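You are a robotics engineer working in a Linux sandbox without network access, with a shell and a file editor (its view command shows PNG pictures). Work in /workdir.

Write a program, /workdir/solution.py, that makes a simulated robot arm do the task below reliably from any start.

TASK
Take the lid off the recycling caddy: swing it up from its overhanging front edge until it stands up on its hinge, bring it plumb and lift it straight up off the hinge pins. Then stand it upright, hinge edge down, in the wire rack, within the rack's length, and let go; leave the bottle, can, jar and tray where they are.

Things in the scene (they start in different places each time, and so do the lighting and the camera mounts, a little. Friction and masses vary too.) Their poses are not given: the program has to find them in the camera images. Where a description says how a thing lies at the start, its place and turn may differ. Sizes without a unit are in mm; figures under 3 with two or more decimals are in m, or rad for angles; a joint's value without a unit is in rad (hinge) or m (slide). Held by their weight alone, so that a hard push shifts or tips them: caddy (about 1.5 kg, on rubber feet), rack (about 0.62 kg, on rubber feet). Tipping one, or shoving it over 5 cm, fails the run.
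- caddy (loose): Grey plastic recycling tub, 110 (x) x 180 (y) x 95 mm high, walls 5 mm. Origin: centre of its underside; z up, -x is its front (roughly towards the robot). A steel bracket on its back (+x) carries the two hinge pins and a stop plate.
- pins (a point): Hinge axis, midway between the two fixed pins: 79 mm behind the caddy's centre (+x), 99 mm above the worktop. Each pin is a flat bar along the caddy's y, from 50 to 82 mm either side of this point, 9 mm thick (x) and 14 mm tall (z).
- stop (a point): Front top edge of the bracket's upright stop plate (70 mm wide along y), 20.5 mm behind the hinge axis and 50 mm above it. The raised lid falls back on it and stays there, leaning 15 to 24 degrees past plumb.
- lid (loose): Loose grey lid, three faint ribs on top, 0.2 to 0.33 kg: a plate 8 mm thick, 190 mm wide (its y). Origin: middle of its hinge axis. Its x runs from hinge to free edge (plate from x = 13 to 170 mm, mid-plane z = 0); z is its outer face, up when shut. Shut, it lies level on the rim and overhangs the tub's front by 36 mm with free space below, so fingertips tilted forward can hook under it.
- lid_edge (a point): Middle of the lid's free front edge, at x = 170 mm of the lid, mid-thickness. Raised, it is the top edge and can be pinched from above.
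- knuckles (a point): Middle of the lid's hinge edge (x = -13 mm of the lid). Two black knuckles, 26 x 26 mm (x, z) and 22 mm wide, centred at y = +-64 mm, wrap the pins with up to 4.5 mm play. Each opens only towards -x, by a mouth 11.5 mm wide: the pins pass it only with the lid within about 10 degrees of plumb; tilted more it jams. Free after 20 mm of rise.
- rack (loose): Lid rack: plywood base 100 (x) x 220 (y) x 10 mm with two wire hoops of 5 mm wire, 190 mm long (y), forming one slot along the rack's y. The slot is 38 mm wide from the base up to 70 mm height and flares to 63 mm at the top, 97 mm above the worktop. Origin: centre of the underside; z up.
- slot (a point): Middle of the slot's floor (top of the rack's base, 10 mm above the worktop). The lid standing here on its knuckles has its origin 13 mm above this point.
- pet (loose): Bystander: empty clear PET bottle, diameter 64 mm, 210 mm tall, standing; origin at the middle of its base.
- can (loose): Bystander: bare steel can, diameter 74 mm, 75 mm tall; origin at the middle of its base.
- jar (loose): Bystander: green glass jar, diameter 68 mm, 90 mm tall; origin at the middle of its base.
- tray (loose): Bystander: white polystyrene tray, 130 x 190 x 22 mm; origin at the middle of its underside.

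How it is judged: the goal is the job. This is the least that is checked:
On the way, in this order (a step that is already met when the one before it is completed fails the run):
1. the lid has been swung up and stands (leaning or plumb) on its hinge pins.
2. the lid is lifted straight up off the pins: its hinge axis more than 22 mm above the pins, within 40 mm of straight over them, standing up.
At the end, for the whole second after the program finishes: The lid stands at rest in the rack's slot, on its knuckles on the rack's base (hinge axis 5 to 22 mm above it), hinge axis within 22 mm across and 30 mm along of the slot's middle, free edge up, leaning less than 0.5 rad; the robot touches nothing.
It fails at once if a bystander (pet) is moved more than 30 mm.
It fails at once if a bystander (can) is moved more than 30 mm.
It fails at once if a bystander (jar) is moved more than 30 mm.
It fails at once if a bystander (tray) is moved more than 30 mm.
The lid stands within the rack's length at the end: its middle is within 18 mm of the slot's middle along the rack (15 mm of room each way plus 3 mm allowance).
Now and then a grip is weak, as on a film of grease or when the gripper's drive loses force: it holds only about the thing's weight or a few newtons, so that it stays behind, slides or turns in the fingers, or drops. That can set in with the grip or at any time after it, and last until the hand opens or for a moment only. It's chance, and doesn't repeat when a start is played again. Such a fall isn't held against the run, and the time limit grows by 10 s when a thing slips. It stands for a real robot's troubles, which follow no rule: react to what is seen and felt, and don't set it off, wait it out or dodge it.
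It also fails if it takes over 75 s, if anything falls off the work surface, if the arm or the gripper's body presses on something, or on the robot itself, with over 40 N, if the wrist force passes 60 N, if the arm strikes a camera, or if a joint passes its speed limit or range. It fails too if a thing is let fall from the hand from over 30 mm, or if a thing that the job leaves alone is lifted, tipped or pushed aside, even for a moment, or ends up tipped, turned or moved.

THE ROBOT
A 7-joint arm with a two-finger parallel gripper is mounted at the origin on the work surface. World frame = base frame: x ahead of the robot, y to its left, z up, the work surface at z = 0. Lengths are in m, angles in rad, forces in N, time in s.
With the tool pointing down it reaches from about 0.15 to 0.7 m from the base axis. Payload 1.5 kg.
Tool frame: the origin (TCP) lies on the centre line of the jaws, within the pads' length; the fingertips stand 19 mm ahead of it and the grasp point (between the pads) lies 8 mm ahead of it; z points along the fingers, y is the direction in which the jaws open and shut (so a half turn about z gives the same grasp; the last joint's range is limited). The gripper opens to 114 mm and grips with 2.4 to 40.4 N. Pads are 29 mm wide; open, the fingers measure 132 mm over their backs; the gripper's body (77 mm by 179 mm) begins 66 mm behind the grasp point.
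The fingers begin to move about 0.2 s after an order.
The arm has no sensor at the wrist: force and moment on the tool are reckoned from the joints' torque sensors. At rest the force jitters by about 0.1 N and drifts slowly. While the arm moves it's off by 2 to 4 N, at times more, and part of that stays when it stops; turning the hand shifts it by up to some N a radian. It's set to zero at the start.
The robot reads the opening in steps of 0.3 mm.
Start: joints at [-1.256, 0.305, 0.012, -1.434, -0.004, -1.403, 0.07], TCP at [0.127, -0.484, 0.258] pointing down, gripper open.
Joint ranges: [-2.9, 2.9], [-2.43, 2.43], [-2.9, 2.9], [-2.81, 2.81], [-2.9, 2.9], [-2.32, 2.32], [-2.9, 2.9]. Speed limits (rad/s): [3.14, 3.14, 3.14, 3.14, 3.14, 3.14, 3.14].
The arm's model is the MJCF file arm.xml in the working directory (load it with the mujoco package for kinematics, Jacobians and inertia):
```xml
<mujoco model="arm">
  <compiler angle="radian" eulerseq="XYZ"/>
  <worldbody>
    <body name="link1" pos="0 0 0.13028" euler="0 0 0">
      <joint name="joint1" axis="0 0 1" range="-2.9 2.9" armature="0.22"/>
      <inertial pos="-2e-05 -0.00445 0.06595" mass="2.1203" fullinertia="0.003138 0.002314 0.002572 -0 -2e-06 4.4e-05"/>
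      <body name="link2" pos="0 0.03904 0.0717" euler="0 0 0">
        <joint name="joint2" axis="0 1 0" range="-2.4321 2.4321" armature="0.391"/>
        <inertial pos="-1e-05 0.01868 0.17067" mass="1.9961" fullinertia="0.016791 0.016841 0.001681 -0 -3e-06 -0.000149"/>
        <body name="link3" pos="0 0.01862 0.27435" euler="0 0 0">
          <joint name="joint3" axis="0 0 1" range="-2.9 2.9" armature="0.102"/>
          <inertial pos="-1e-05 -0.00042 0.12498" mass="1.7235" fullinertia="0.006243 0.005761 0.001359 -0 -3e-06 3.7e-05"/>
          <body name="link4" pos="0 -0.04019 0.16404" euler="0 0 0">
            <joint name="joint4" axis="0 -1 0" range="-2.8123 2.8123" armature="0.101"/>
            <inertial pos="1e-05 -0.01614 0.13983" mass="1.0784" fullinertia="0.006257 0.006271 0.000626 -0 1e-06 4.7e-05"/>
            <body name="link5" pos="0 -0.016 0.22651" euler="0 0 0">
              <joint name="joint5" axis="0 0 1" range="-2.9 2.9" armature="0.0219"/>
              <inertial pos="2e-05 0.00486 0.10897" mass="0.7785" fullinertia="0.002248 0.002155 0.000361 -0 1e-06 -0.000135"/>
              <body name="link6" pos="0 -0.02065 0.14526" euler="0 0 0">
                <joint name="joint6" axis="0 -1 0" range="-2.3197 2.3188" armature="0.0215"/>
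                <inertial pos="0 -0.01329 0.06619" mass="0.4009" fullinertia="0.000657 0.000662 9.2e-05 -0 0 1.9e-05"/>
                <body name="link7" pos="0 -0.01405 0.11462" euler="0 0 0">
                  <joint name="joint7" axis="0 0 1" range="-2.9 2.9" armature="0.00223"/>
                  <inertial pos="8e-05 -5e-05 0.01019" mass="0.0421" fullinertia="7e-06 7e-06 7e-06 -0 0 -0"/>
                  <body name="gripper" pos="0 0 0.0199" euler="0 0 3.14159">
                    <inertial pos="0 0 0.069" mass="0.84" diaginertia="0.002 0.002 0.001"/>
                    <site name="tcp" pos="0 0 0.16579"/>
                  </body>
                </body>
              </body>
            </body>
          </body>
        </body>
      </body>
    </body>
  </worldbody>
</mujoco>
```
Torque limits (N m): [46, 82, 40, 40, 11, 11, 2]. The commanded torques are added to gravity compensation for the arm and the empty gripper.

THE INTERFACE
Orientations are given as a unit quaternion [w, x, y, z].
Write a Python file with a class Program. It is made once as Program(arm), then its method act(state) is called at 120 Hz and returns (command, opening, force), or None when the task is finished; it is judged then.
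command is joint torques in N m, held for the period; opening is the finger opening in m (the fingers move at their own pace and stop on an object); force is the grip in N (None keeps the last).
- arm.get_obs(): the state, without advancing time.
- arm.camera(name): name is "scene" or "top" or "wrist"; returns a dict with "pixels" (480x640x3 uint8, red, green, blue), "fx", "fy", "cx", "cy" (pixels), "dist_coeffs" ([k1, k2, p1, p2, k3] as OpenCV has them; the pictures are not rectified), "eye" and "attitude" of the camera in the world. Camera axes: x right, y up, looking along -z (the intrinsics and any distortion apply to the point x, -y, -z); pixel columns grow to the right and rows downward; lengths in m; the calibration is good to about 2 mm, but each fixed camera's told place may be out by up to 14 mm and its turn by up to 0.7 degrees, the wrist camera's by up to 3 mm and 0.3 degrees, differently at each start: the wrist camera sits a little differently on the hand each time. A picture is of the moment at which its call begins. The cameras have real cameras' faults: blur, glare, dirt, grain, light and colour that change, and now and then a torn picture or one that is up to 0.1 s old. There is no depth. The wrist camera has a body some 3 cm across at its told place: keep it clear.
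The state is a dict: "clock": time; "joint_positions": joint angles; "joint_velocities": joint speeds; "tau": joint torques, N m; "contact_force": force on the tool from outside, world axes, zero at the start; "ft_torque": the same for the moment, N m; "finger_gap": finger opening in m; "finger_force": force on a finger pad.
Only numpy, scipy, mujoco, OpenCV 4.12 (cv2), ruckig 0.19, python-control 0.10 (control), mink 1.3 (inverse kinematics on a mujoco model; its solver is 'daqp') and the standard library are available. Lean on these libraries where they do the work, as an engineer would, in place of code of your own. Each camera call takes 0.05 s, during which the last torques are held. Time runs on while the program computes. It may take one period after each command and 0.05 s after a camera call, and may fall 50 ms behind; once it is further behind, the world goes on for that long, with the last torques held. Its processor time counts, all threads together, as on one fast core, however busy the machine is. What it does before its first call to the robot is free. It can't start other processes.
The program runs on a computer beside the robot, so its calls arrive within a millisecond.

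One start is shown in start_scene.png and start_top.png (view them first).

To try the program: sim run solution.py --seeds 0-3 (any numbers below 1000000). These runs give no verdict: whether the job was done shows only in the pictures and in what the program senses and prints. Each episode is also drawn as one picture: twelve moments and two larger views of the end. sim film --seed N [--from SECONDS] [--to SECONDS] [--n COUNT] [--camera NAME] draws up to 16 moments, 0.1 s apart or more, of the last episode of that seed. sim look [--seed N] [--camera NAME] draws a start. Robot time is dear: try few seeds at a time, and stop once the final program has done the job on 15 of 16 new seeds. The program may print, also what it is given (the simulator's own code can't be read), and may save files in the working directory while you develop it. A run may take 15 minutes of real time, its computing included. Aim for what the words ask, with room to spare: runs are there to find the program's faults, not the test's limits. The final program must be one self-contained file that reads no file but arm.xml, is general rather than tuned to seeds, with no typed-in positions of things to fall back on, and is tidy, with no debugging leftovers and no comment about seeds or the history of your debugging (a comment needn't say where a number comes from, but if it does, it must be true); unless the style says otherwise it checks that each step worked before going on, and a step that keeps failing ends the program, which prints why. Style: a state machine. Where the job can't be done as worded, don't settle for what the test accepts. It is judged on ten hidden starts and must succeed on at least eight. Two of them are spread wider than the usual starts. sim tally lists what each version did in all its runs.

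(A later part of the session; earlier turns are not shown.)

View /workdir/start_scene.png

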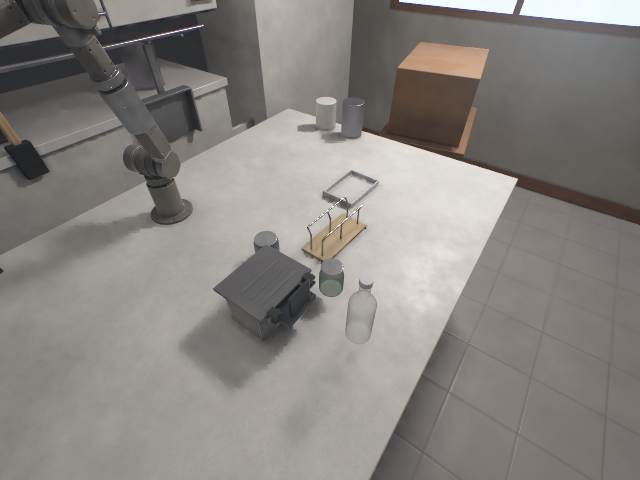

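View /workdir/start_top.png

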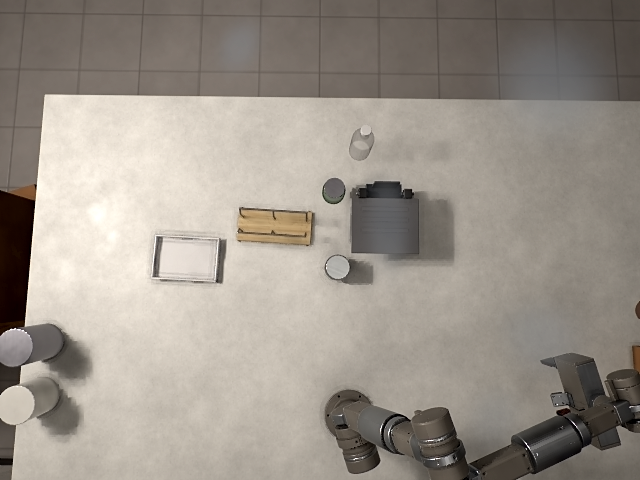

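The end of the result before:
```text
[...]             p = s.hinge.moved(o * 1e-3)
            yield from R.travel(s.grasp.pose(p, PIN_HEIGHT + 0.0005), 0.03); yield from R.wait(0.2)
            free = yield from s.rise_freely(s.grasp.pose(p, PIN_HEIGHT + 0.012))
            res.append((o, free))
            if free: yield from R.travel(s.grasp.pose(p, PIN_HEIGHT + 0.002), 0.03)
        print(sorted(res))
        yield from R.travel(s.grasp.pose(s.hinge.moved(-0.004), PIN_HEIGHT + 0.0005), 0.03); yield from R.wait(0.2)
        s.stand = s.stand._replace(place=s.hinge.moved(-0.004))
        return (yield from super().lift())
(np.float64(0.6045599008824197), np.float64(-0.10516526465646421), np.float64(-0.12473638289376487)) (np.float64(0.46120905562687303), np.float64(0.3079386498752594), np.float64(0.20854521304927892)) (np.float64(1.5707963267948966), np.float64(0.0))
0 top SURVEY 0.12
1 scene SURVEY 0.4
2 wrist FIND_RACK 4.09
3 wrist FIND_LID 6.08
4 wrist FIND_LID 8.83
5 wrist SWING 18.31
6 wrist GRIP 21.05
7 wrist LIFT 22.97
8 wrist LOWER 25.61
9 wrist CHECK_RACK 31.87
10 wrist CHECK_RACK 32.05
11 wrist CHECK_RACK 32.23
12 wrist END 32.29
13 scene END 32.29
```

```bash
cd /workdir && python - <<'E'
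import pickle,cv2,numpy as np
log,shots,h,s,g=pickle.load(open('dev/run_17992197067.pkl','rb'))
f=cv2.imread('pics/film_42_7200.png');print(f.shape)
a=cv2.resize(f[675:1125,:600],(640,480),interpolation=cv2.INTER_CUBIC)
b=shots[6][3]['pixels'][...,::-1].copy()
ga,gb=[cv2.equalizeHist(cv2.cvtColor(x,6)) for x in (a,b)]
o=np.dstack([ga,gb,gb])
c=lambda x:cv2.resize(x[20:440,200:540],None,fx=1.9,fy=1.9,interpolation=cv2.INTER_CUBIC)
cv2.imwrite('/tmp/c.png',np.hstack([c(a),c(b),c(o)]))
E
```

View /tmp/c.png

```text
(1125, 1200, 3)
```

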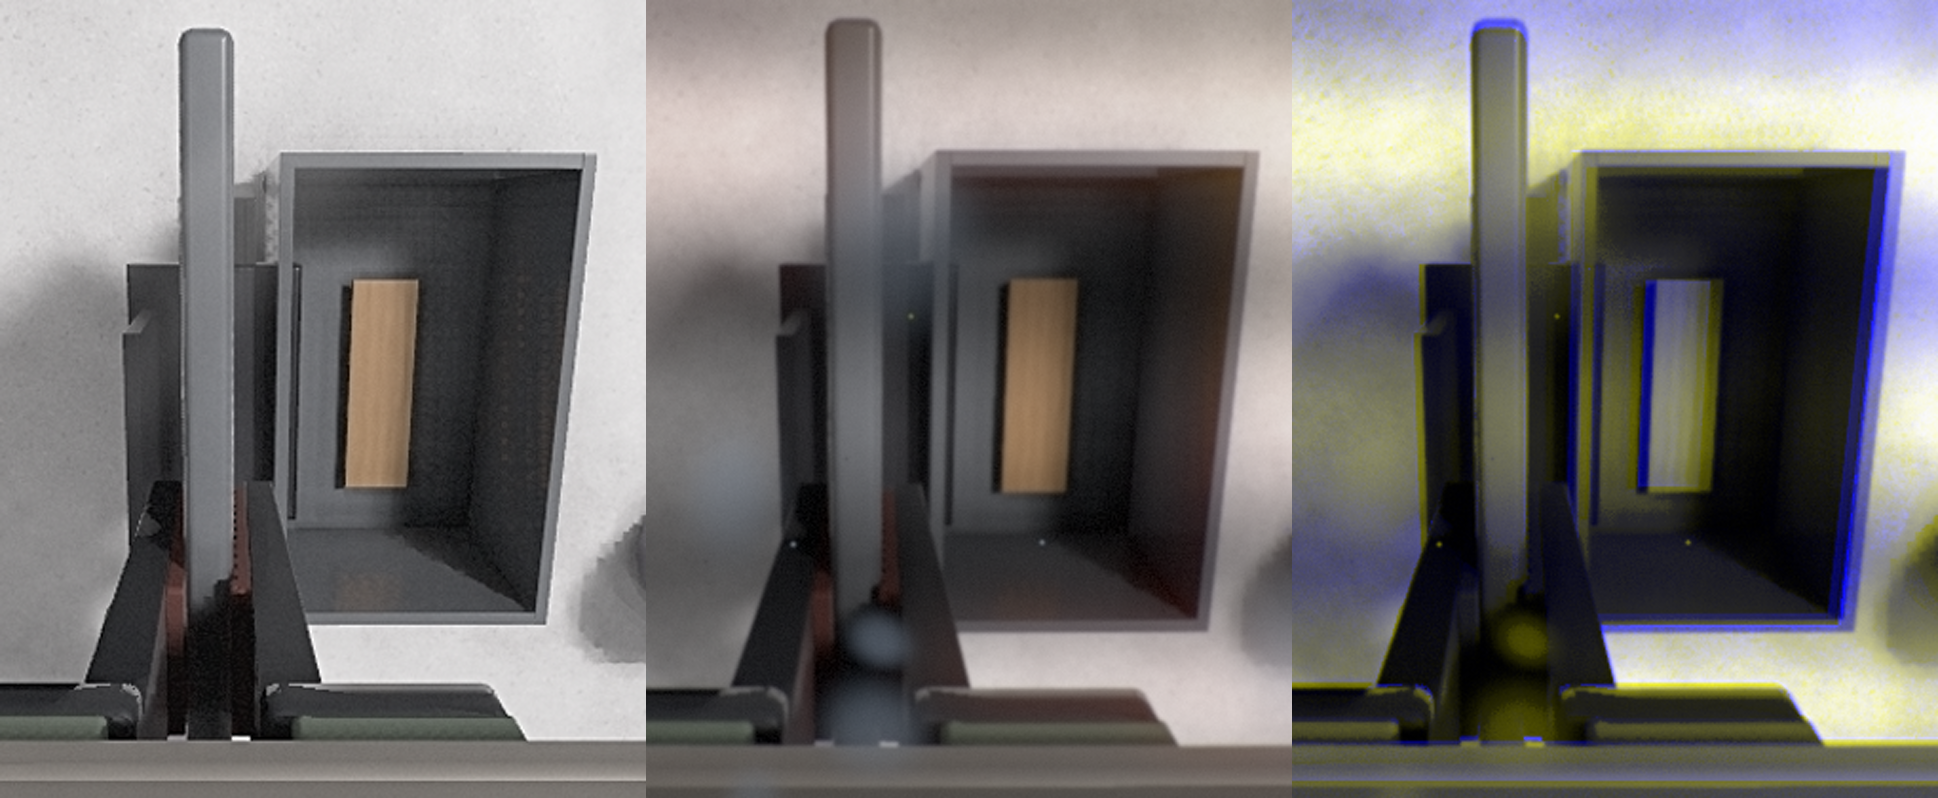

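```bash
cd /workdir && python - <<'E'
import pickle,cv2,numpy as np
log,shots,h,s,g=pickle.load(open('dev/run_17992197067.pkl','rb'))
f=cv2.imread('pics/film_43_7200.png');print(f.shape)
a=cv2.resize(f[675:1125,:600],(640,480),interpolation=cv2.INTER_CUBIC)
r=shots[12][3];print({k:v for k,v in r.items() if k!='pixels'})
b=r['pixels'][...,::-1].copy()
ga,gb=[cv2.equalizeHist(cv2.cvtColor(x,6)) for x in (a,b)]
o=np.dstack([ga,gb,gb])
cv2.imwrite('/tmp/c.png',np.hstack([a,b,o]))
E
python dev/show.py dev/run_17992197067.pkl
```

View /tmp/c.png

View /tmp/m.png

```text
(1125, 1200, 3)
{'fx': 432.4, 'fy': 432.2, 'cx': 320.5, 'cy': 239.9, 'dist_coeffs': array([-0.028 ,  0.0185,  0.    ,  0.    ,  0.    ]), 'eye': array([0.47266704, 0.24750557, 0.48044657]), 'attitude': array([-0.10364701,  0.01355   , -0.12362289,  0.98680853])}
```

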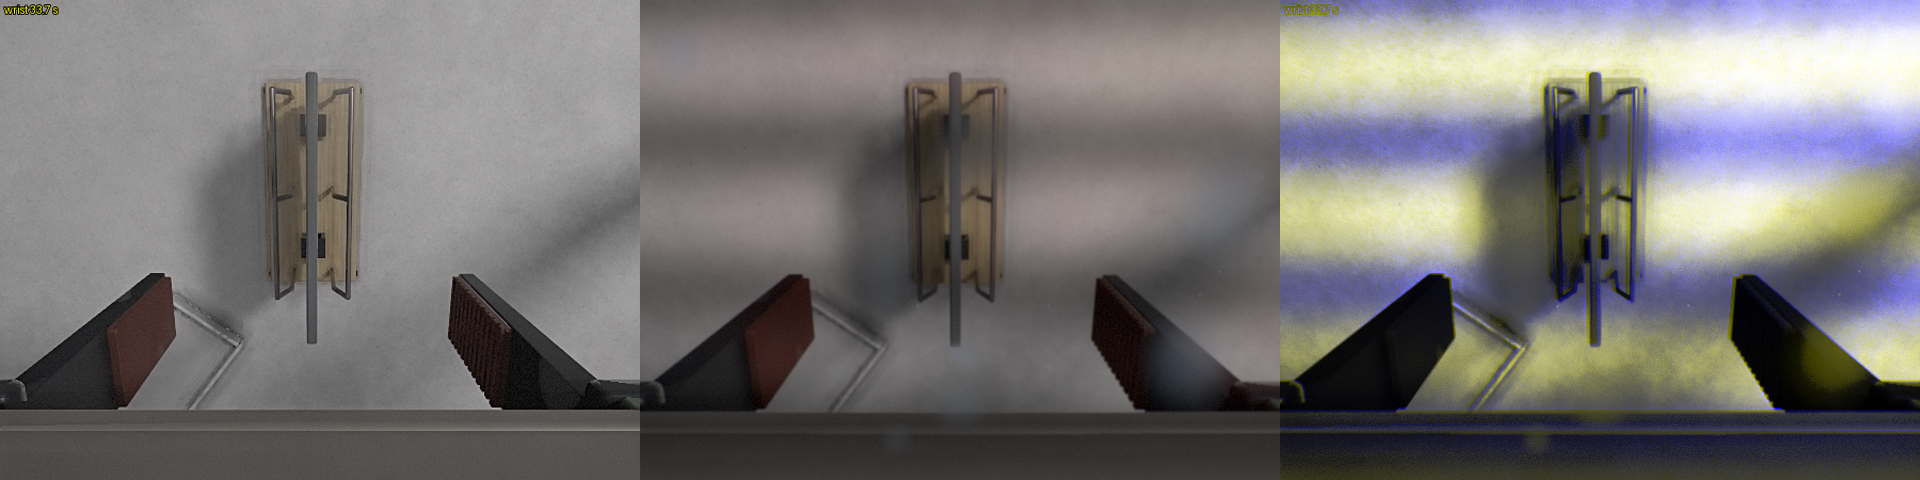

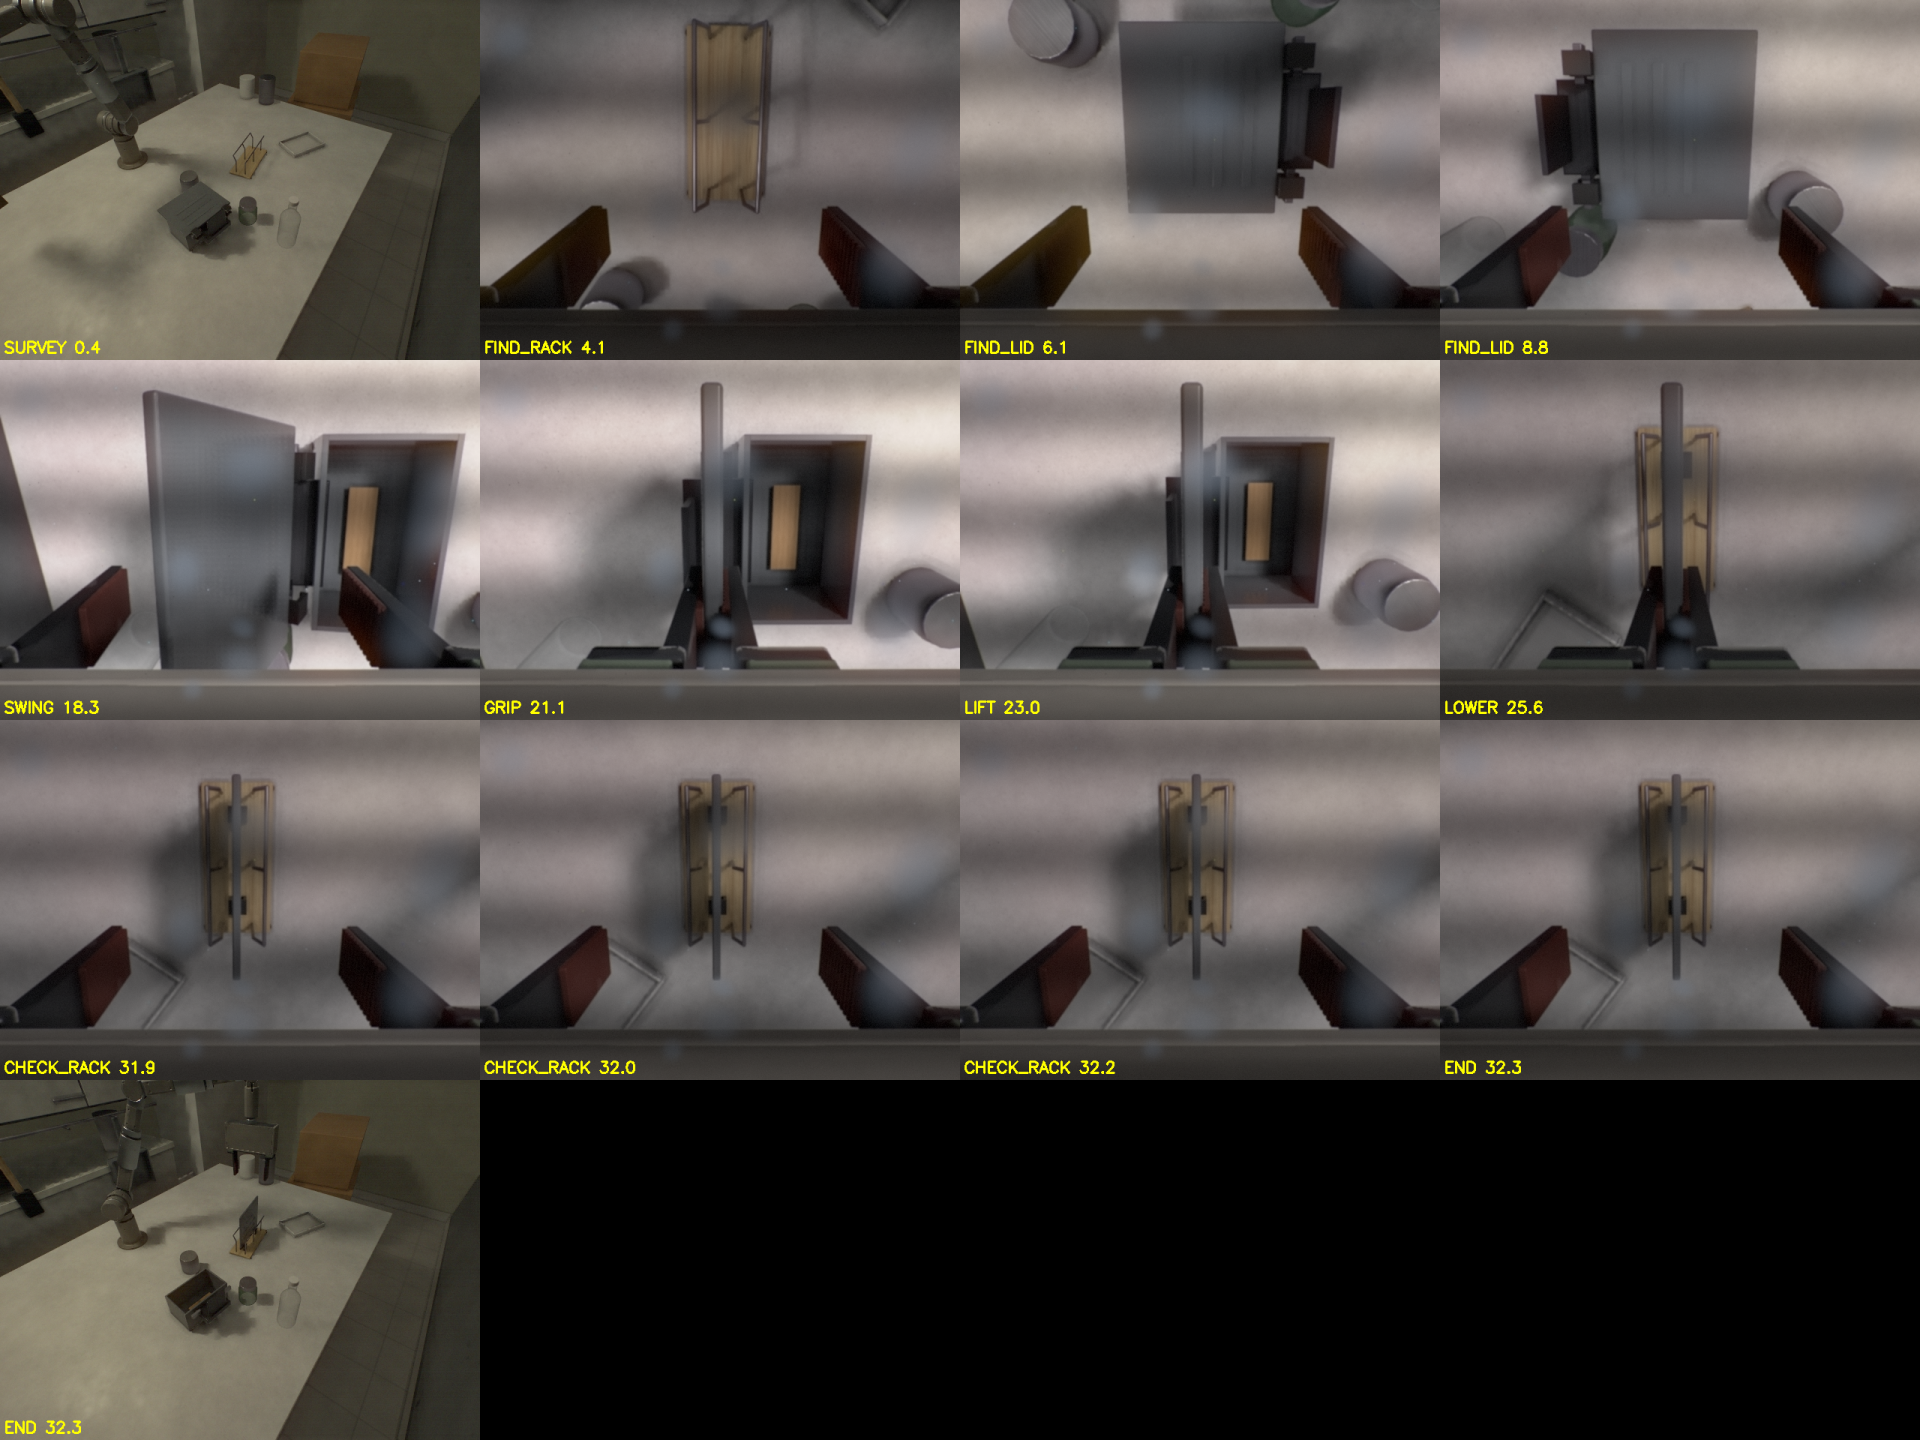

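```bash
cd /workdir && cp solution.py dev/solution_v16.py && python - <<'E'
s=open('solution.py').read()
def rep(a,b):
    global s
    assert s.count(a)==1,a
    s=s.replace(a,b)
rep("PIN_SEARCH = 0.0015 * np.array([0, 1, -1, 2, -2, 3, -3, 4, -4])     # offsets across the pins\n",
    "PIN_STEP = 0.0015                       # across the pins, in search of the knuckles' mouths\n")
a=s.index("    def rise_freely(self, goal):");b=s.index("    def set_down(self):")
s=s[:a]+'''    def move_freely(self, goal):
        """Rise or sink to a goal, or stop and return False as soon as the lid catches.

        The hand's lag behind its path shows a catch sooner than the force estimate does,
        well before the pull could tip the caddy. Lag only counts once the path has passed
        the hand, since it also grows while an earlier push or pull is being taken off.
        """
        robot, trail = self.robot, []
        way = np.sign(goal.z - robot.pose.z)
        start = max(way * robot.pose.z, way * robot.hand_frame()[0][2])

        def caught():
            progress = way * robot.pose.z
            lag = progress - way * robot.hand_frame()[0][2]
            if progress > start + 0.002:
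                trail.append((progress, lag))
            least = min((then for where, then in trail if where > progress - 0.003), default=lag)
            return lag - least > 0.0015

        robot.yielding = True
        free = yield from robot.move(goal, 0.035, caught)
        robot.yielding = False
        return free

'''+s[b:]
a=s.index("        for offset in PIN_SEARCH:");b=s.index("        self.stand = Stand(place, height, 0.0)")
s=s[:a]+'''        for offset in (0.0, self.search_width, -self.search_width):
            place = start.moved(offset)
            if offset:
                print(f"LIFT: the lid is caught; trying {1000 * offset:+.1f} mm across.")
                resting = height + self.height_above_stand()
                yield from robot.travel(self.grasp.pose(place, resting), 0.03)
                yield from robot.wait(0.2)
            if (yield from self.move_freely(self.grasp.pose(place, height + LIFT))):
                break
            yield from self.move_freely(self.grasp.pose(place, height))
        else:
            self.search_width += PIN_STEP
            return self.retry("the lid does not come free", State.PUT_BACK)
'''+s[b:]
rep("    PUT_BACK = auto()       # after a slip\n","    PUT_BACK = auto()       # after a slip or a jam, to grip afresh\n")
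rep("        self.seated = False                     # whether","        self.search_width = PIN_STEP            # grows each time the lid stays caught\n        self.seated = False                     # whether")
open('solution.py','w').write(s)
E
python -m pyflakes solution.py
cat > dev/fault6.py <<'E'

# ======== injected: lid 4 mm out of the hand and pressed on the pins, hinge estimate off ========
_Logged = Program
class Program(_Logged):
    def grip(s):
        if s.tries[State.GRIP] > 1:
            return (yield from super().grip())
        s.stand = s.stand._replace(place=s.stand.place.moved(0.0035), height=PIN_HEIGHT + 0.004)
        r = yield from super().grip()
        s.stand = s.stand._replace(height=PIN_HEIGHT)
        yield from s.robot.travel(s.grasp.pose(*s.stand[:2]), 0.03); yield from s.robot.wait(0.3)
        return r
E
cat solution.py dev/tail.py dev/fault6.py > trial.py; sim run trial.py --seeds 7200; python dev/show.py
```

View /tmp/p.png

```text
seed 7200: ran (49.17 s, 0.34 s of it while the program computed)
  peaks (forces smoothed over 0.04 s; joint_speed as a share of its limit): {'wrist_N': 9.59, 'joint_speed': 0.65}
  printed:
    0.54 -> FIND_RACK
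    4.20 -> FIND_LID
    8.93 -> SWING
    18.48 -> GRIP
    22.31 -> LIFT
    LIFT: the lid is caught; trying +1.5 mm across.
    LIFT: the lid is caught; trying -1.5 mm across.
    LIFT: the lid does not come free; going to PUT_BACK.
    28.15 -> PUT_BACK
    29.62 -> GRIP
    31.53 -> LIFT
    LIFT: the lid is caught; trying +3.0 mm across.
    LIFT: the lid is caught; trying -3.0 mm across.
    38.46 -> CARRY
    40.92 -> LOWER
    43.43 -> RELEASE
    44.34 -> CHECK_RACK
    47.71 -> DONE
    The lid stands in the rack.
    dev/run_17992199185.pkl
seed 7200 drawn, picture: /workdir/pics/film_44_7200.png
1 run
```

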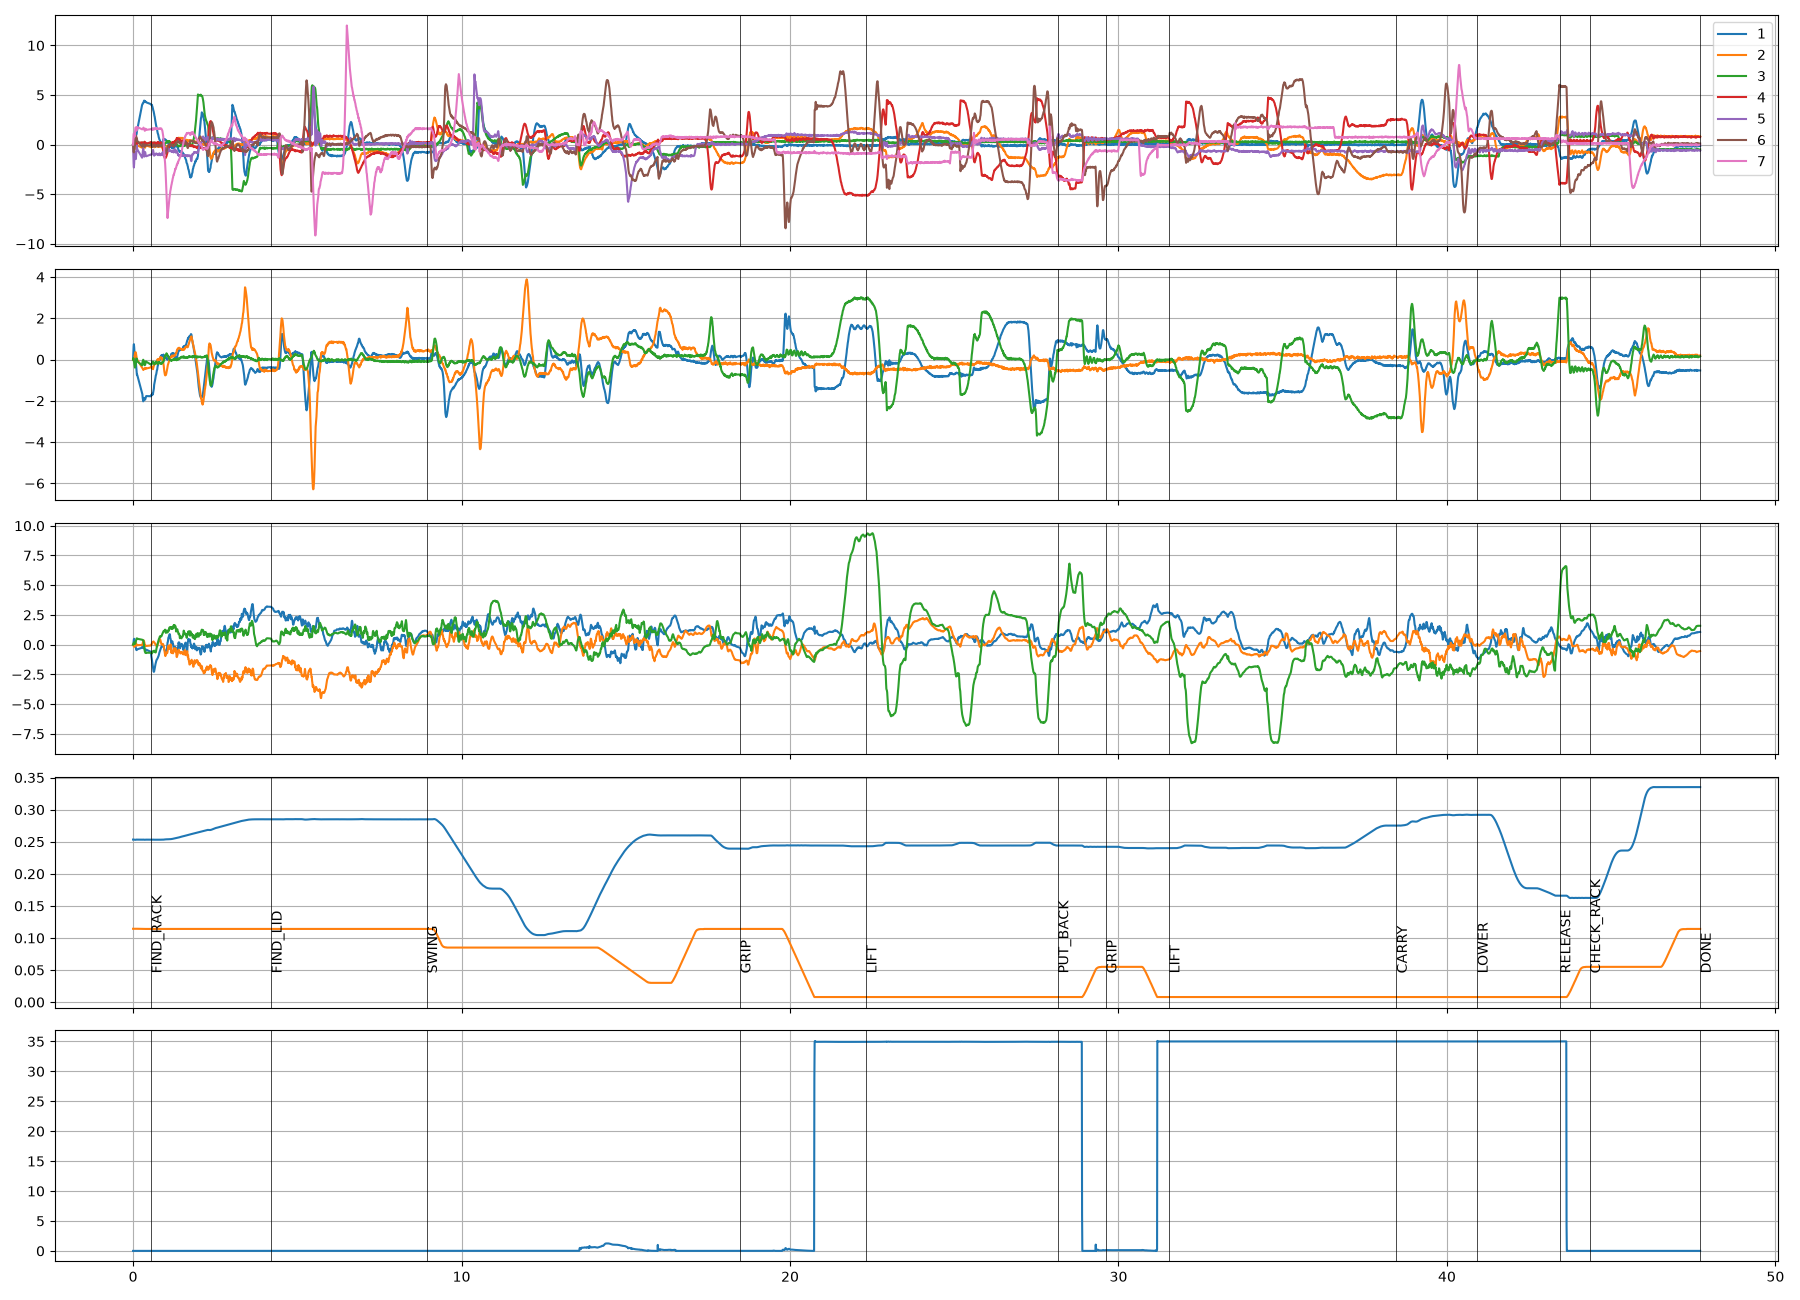

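```bash
cd /workdir && cat > dev/metric.py <<'E'
import sys;sys.path.insert(0,'.')
from solution import *
import pickle,itertools
K=Kinematics()
for fn in sys.argv[1:]:
    log=[l for l in pickle.load(open(fn,'rb'))[0] if l[2]=='LIFT']
    if not log: continue
    pa=np.array([K.hand_frame(l[0]['joint_positions'])[0][2] for l in log]);pd=np.array([K.hand_frame(l[1])[0][2] for l in log])
    up=np.r_[False,np.diff(pd)>1e-7]
    for k,g in itertools.groupby(range(len(log)),lambda i:up[i]):
        g=list(g)
        if not k or pd[g[-1]]-pd[g[0]]<0.004: continue
        out=[]
        for start in (pd[g[0]],max(pd[g[0]],pa[g[0]])):
            z=pd[g];lag=z-pa[g];m=np.array([lag[i]-min([lag[j] for j in range(i+1) if z[j]>start+.002 and z[j]>z[i]-.003] or [lag[i]]) for i in range(len(g))])
            out.append('max %.2f first>1.5 at hand rise %s'%(1e3*m.max(), np.round(1e3*(pa[g][np.argmax(m>.0015)]-pa[g[0]]),1) if m.max()>.0015 else '-'))
        print(fn[-10:-4],'t=%.1f rise %.1f lag0 %.1f'%(log[g[0]][0]['clock'],1e3*(pd[g[-1]]-pd[g[0]]),1e3*(pd-pa)[g[0]]),'| old',out[0],'| new',out[1])
E
python dev/metric.py dev/run_17992199185.pkl dev/run_17992197067.pkl dev/run_179921837* dev/run_179921841* dev/run_179921842*
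```

```text
199185 t=22.4 rise 10.6 lag0 -2.9 | old max 2.71 first>1.5 at hand rise 1.2 | new max 1.37 first>1.5 at hand rise -
199185 t=24.7 rise 5.9 lag0 -0.0 | old max 1.40 first>1.5 at hand rise - | new max 1.40 first>1.5 at hand rise -
199185 t=27.0 rise 8.1 lag0 -0.0 | old max 1.37 first>1.5 at hand rise - | new max 1.37 first>1.5 at hand rise -
199185 t=31.6 rise 6.7 lag0 0.0 | old max 1.50 first>1.5 at hand rise - | new max 1.50 first>1.5 at hand rise -
199185 t=34.1 rise 5.4 lag0 0.5 | old max 1.38 first>1.5 at hand rise - | new max 1.38 first>1.5 at hand rise -
199185 t=36.6 rise 37.0 lag0 0.4 | old max 0.38 first>1.5 at hand rise - | new max 0.38 first>1.5 at hand rise -
197067 t=21.2 rise 38.0 lag0 -0.3 | old max 0.30 first>1.5 at hand rise - | new max 0.30 first>1.5 at hand rise -
183729 t=19.7 rise 38.0 lag0 -0.1 | old max 0.62 first>1.5 at hand rise - | new max 0.62 first>1.5 at hand rise -
183730 t=20.2 rise 38.0 lag0 -0.1 | old max 0.43 first>1.5 at hand rise - | new max 0.43 first>1.5 at hand rise -
183744 t=21.9 rise 38.0 lag0 0.0 | old max 0.52 first>1.5 at hand rise - | new max 0.52 first>1.5 at hand rise -
183754 t=20.8 rise 38.0 lag0 -0.4 | old max 0.43 first>1.5 at hand rise - | new max 0.43 first>1.5 at hand rise -
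184191 t=20.0 rise 38.0 lag0 -0.4 | old max 0.43 first>1.5 at hand rise - | new max 0.43 first>1.5 at hand rise -
184204 t=20.6 rise 38.0 lag0 -0.0 | old max 0.43 first>1.5 at hand rise - | new max 0.43 first>1.5 at hand rise -
184219 t=21.0 rise 38.0 lag0 -0.2 | old max 0.45 first>1.5 at hand rise - | new max 0.45 first>1.5 at hand rise -
184235 t=21.1 rise 38.0 lag0 -0.5 | old max 0.37 first>1.5 at hand rise - | new max 0.27 first>1.5 at hand rise -
```

```bash
cd /workdir && rm -f trial.py && awk 'length>100' solution.py; sim run solution.py --seeds 8300-8303
```

```text
seed 8300: ran (32.25 s, 0.19 s of it while the program computed)
  peaks (forces smoothed over 0.04 s; joint_speed as a share of its limit): {'wrist_N': 6.4, 'joint_speed': 0.65}
  printed:
    The lid stands in the rack.
seed 8301: ran (33.18 s, 0.28 s of it while the program computed)
  peaks (forces smoothed over 0.04 s; joint_speed as a share of its limit): {'wrist_N': 7.23, 'joint_speed': 0.65}
  printed:
    The lid stands in the rack.
seed 8302: ran (32.45 s, 0.24 s of it while the program computed)
  peaks (forces smoothed over 0.04 s; joint_speed as a share of its limit): {'wrist_N': 4.42, 'joint_speed': 0.65}
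  printed:
    The lid stands in the rack.
seed 8303: ran (33.56 s, 0.28 s of it while the program computed)
  peaks (forces smoothed over 0.04 s; joint_speed as a share of its limit): {'wrist_N': 8.25, 'joint_speed': 0.64}
  printed:
    The lid stands in the rack.
seed 8300 drawn, picture: /workdir/pics/film_48_8300.png
seed 8301 drawn, picture: /workdir/pics/film_48_8301.png
seed 8302 drawn, picture: /workdir/pics/film_48_8302.png
seed 8303 drawn, picture: /workdir/pics/film_48_8303.png
4 run
```

```bash
cd /workdir && sim run solution.py --seeds 8304-8307; cat > dev/ends.py <<'E'
import sys,glob,cv2,numpy as np
im=[]
for s in sys.argv[1:]:
    f=cv2.imread(sorted(glob.glob('pics/film_*_%s.png'%s),key=lambda n:int(n.split('_')[1]))[-1])
    first=cv2.resize(f[:225,:300],(300,225));last=f[450:675,900:]
    r=np.hstack([np.vstack([first,last]),f[675:]]);cv2.putText(r,s,(310,440),0,1,(0,255,255),2);im.append(cv2.resize(r,None,fx=.66,fy=.66,interpolation=cv2.INTER_AREA))
cv2.imwrite('/tmp/e.png',np.vstack([np.hstack(im[i:i+2]) for i in range(0,len(im),2)]))
E
python dev/ends.py 830{0..7}
```

View /tmp/e.png

```text
seed 8304: ran (37.71 s, 0.17 s of it while the program computed)
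  peaks (forces smoothed over 0.04 s; joint_speed as a share of its limit): {'wrist_N': 7.82, 'joint_speed': 0.65}
  printed:
    LIFT: the lid is caught; trying +1.5 mm across.
    The lid stands in the rack.
seed 8305: ran (39.53 s, 0.23 s of it while the program computed)
  peaks (forces smoothed over 0.04 s; joint_speed as a share of its limit): {'wrist_N': 5.04, 'joint_speed': 0.65}
  printed:
    LIFT: the lid slipped 37 mm; going to PUT_BACK.
    The lid stands in the rack.
seed 8306: ran (32.22 s, 0.27 s of it while the program computed)
  peaks (forces smoothed over 0.04 s; joint_speed as a share of its limit): {'wrist_N': 7.36, 'joint_speed': 0.65}
  printed:
    The lid stands in the rack.
seed 8307: ran (35.08 s, 0.28 s of it while the program computed)
  peaks (forces smoothed over 0.04 s; joint_speed as a share of its limit): {'wrist_N': 10.73, 'joint_speed': 0.64}
  printed:
    The lid stands in the rack.
seed 8304 drawn, picture: /workdir/pics/film_52_8304.png
seed 8305 drawn, picture: /workdir/pics/film_52_8305.png
seed 8306 drawn, picture: /workdir/pics/film_52_8306.png
seed 8307 drawn, picture: /workdir/pics/film_52_8307.png
4 run
```

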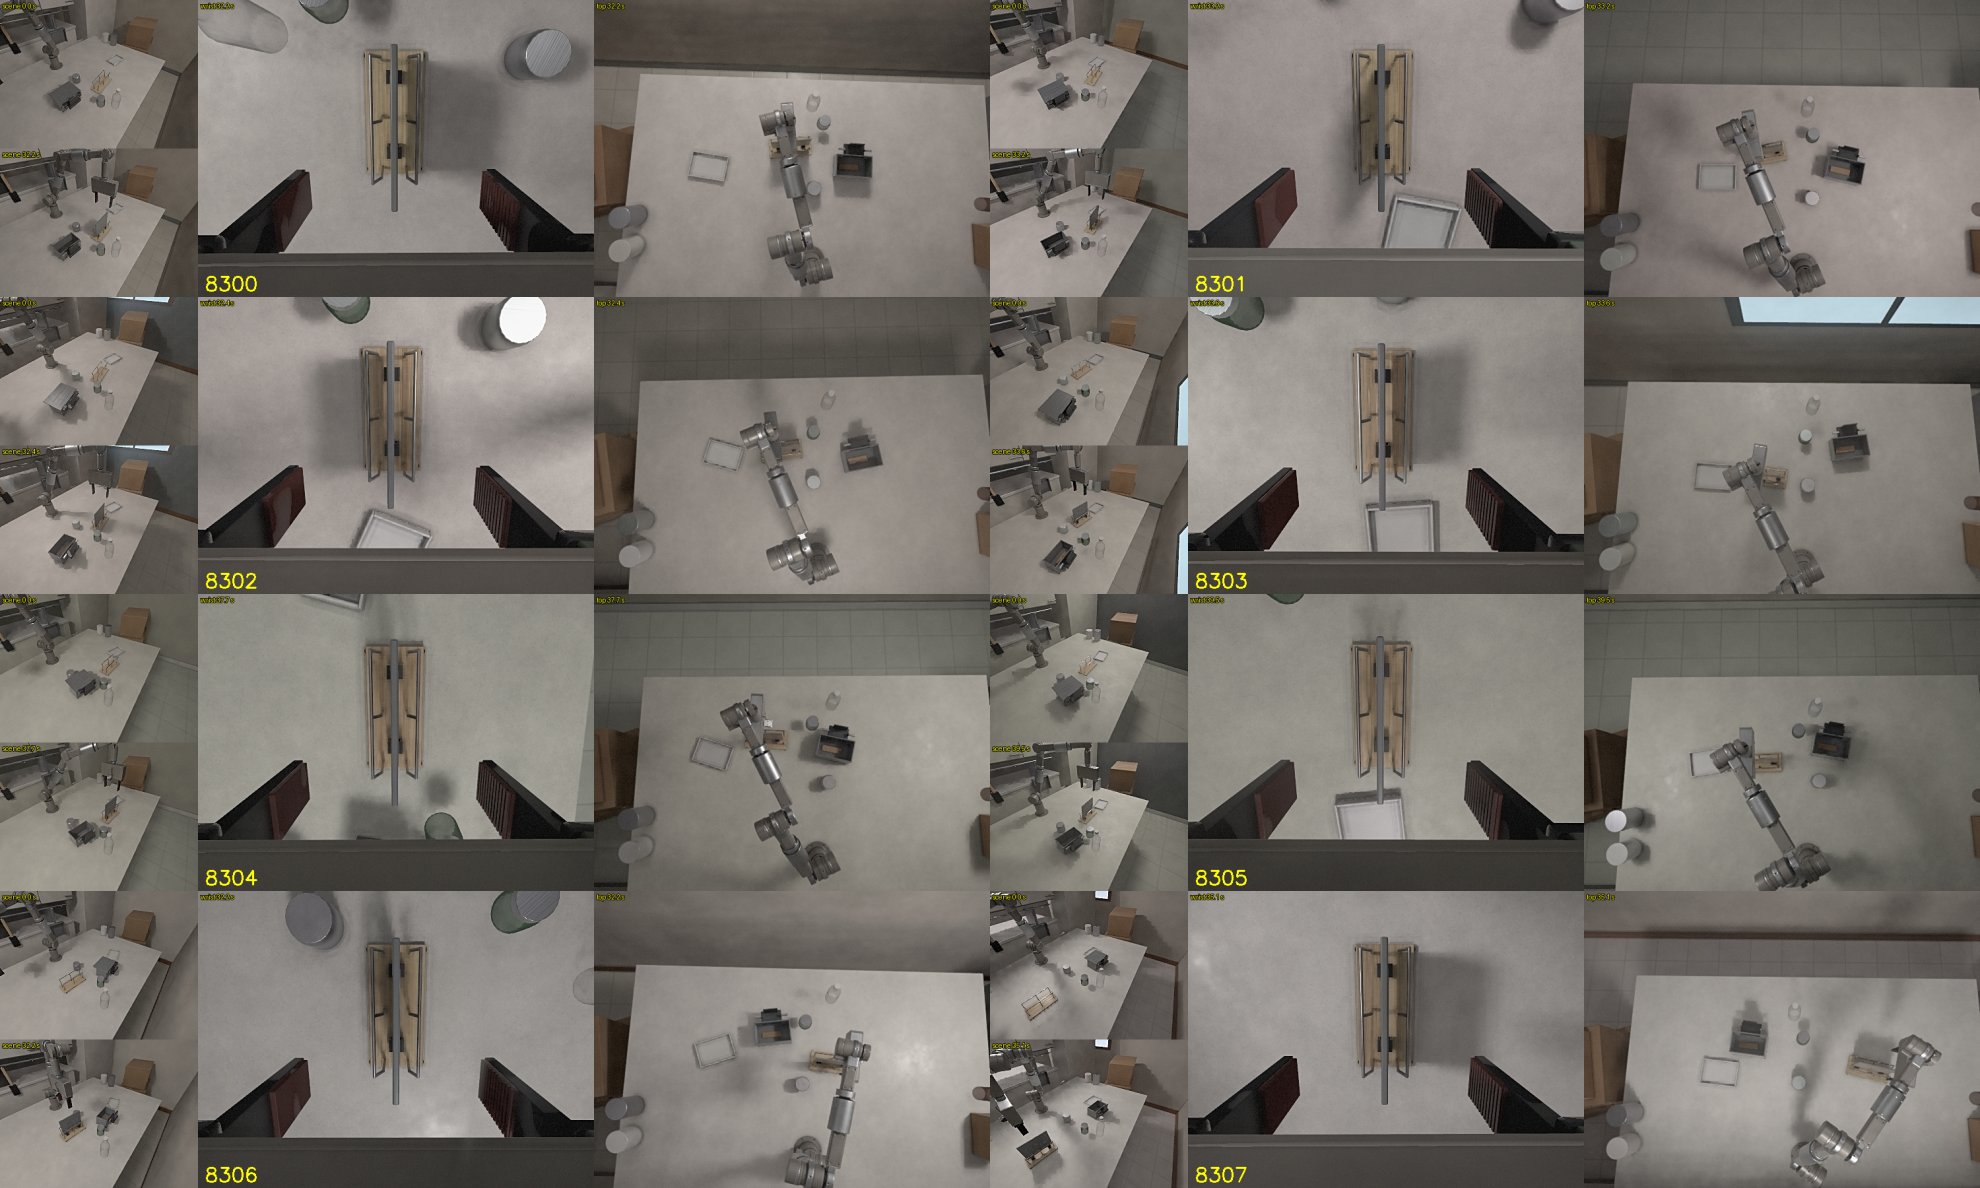

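```bash
cd /workdir && sim run solution.py --seeds 8308-8311 | grep -v drawn
```

```text
seed 8308: ran (31.93 s, 0.28 s of it while the program computed)
  peaks (forces smoothed over 0.04 s; joint_speed as a share of its limit): {'wrist_N': 7.88, 'joint_speed': 0.64}
  printed:
    The lid stands in the rack.
seed 8309: ran (32.61 s, 0.15 s of it while the program computed)
  peaks (forces smoothed over 0.04 s; joint_speed as a share of its limit): {'wrist_N': 4.44, 'joint_speed': 0.64}
  printed:
    The lid stands in the rack.
seed 8310: ran (32.93 s, 0.23 s of it while the program computed)
  peaks (forces smoothed over 0.04 s; joint_speed as a share of its limit): {'wrist_N': 8.47, 'joint_speed': 0.64}
  printed:
    The lid stands in the rack.
seed 8311: ran (32.59 s, 0.28 s of it while the program computed)
  peaks (forces smoothed over 0.04 s; joint_speed as a share of its limit): {'wrist_N': 6.63, 'joint_speed': 0.64}
  printed:
    The lid stands in the rack.
4 run
```

```bash
cd /workdir && sim run solution.py --seeds 8312-8315 | grep -v drawn; python dev/ends.py 83{08..15}; sim tally | tail -4
```

View /tmp/e.png

```text
seed 8312: ran (32.78 s, 0.41 s of it while the program computed)
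  peaks (forces smoothed over 0.04 s; joint_speed as a share of its limit): {'wrist_N': 4.42, 'joint_speed': 0.64}
  printed:
    The lid stands in the rack.
seed 8313: ran (34.72 s, 0.38 s of it while the program computed)
  peaks (forces smoothed over 0.04 s; joint_speed as a share of its limit): {'wrist_N': 8.74, 'joint_speed': 0.65}
  printed:
    The lid stands in the rack.
seed 8314: ran (32.37 s, 0.34 s of it while the program computed)
  peaks (forces smoothed over 0.04 s; joint_speed as a share of its limit): {'wrist_N': 7.95, 'joint_speed': 0.65}
  printed:
    The lid stands in the rack.
seed 8315: ran (32.79 s, 0.38 s of it while the program computed)
  peaks (forces smoothed over 0.04 s; joint_speed as a share of its limit): {'wrist_N': 7.63, 'joint_speed': 0.65}
  printed:
    The lid stands in the rack.
4 run
version 16, solution.py: 9 runs, on seeds 5101,7200-7207; peak wrist force 10 N, highest fall 0 mm, largest shift of a thing to be left alone 0 mm
version 17, trial.py: 1 runs, on seeds 7200; peak wrist force 5 N, highest fall 0 mm, largest shift of a thing to be left alone 0 mm
version 18, trial.py: 1 runs, on seeds 7200; peak wrist force 10 N, highest fall 0 mm, largest shift of a thing to be left alone 0 mm
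version 19, solution.py as it stands: 16 runs, on seeds 8300-8315; peak wrist force 11 N, highest fall 0 mm, largest shift of a thing to be left alone 0 mm
```

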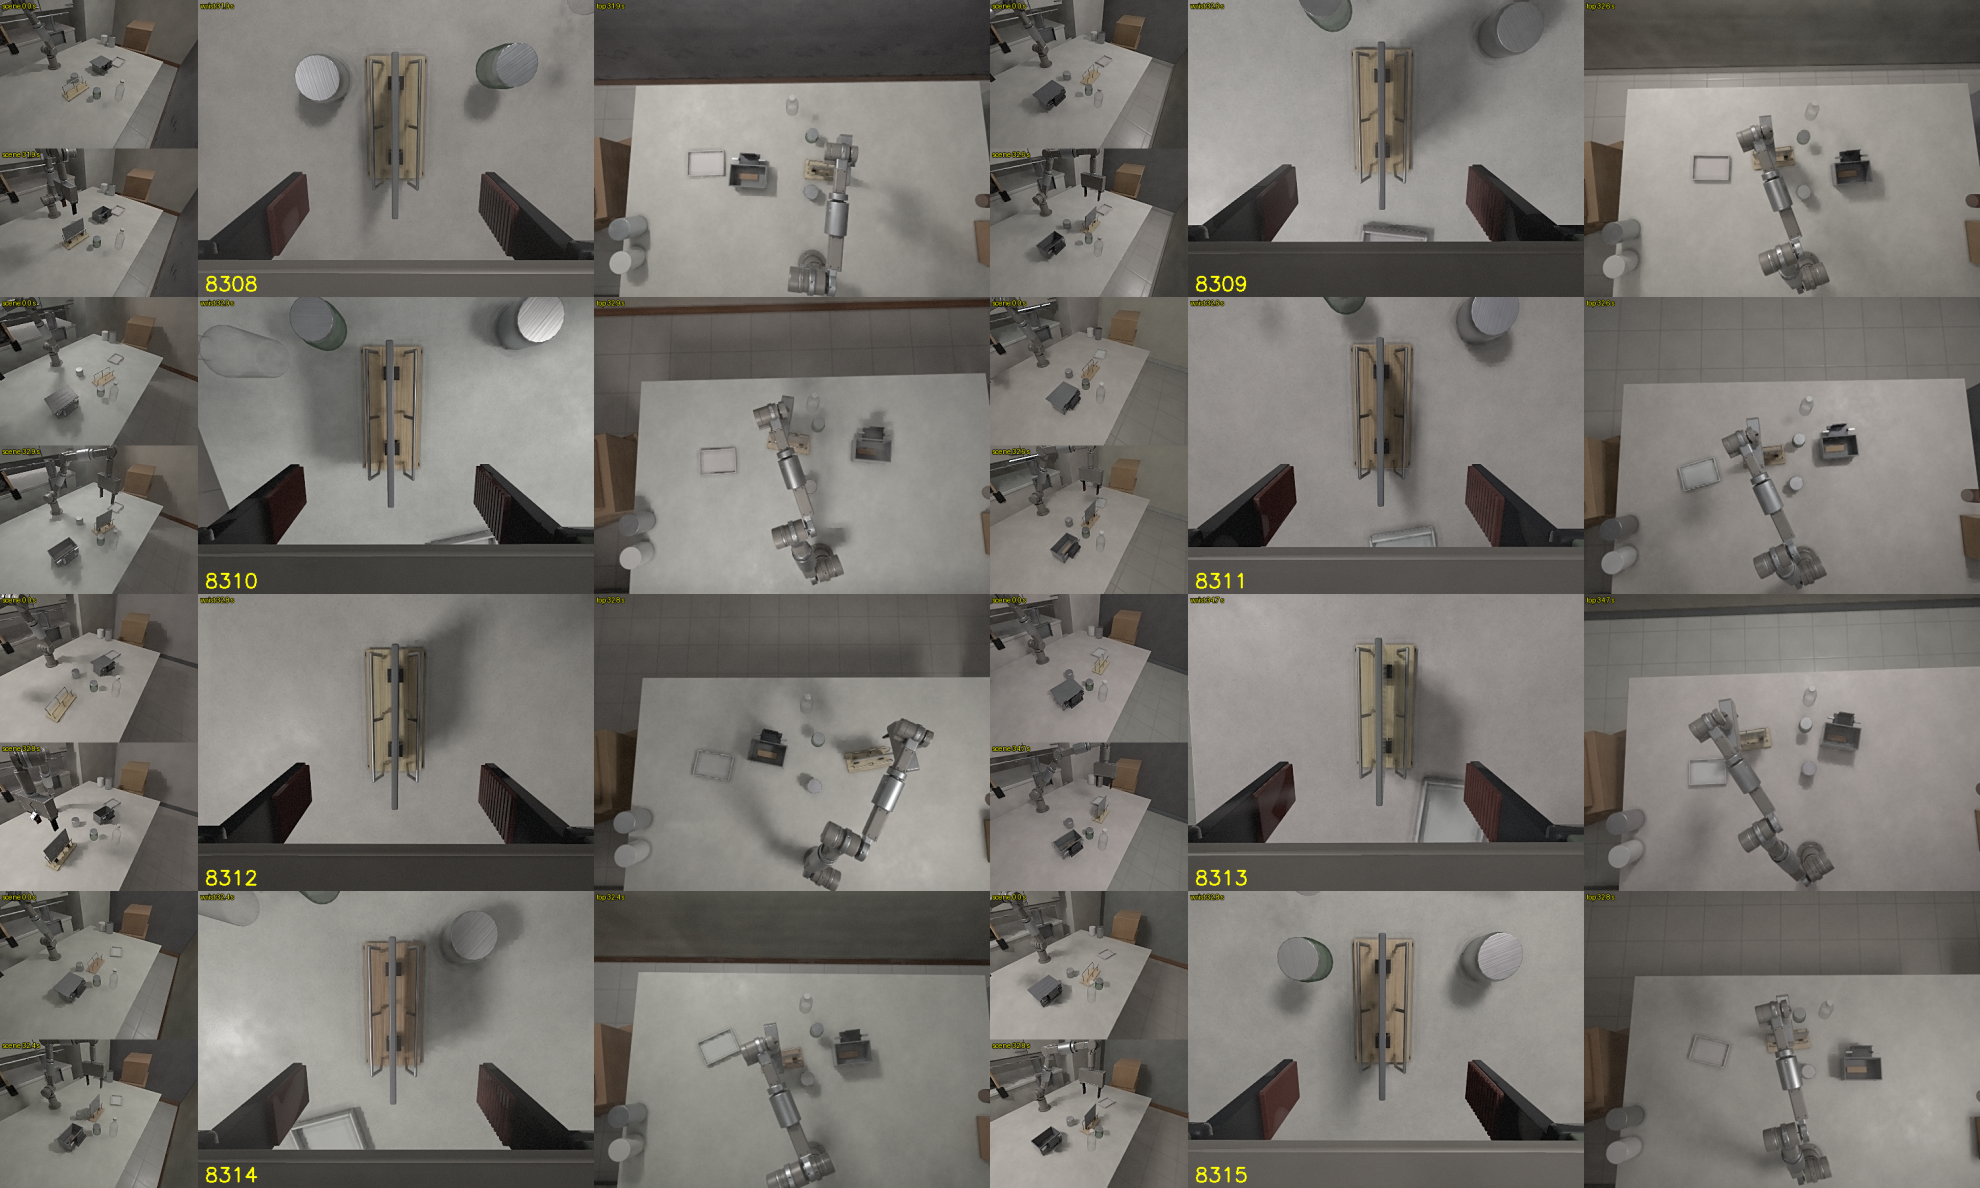

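```bash
cd /workdir && python -m pyflakes solution.py; grep -n -i -E "seed|debug|todo|open\(|rise_freely|PIN_SEARCH" solution.py; wc -l solution.py; ls
```

```text
415:    def solve(self, pose, seed):
416:        """Joint angles near a seed that put the hand at a pose."""
417:        self.config.update(seed)
962 solution.py
arm.xml
dev
pics
solution.py
start_scene.png
start_top.png
```

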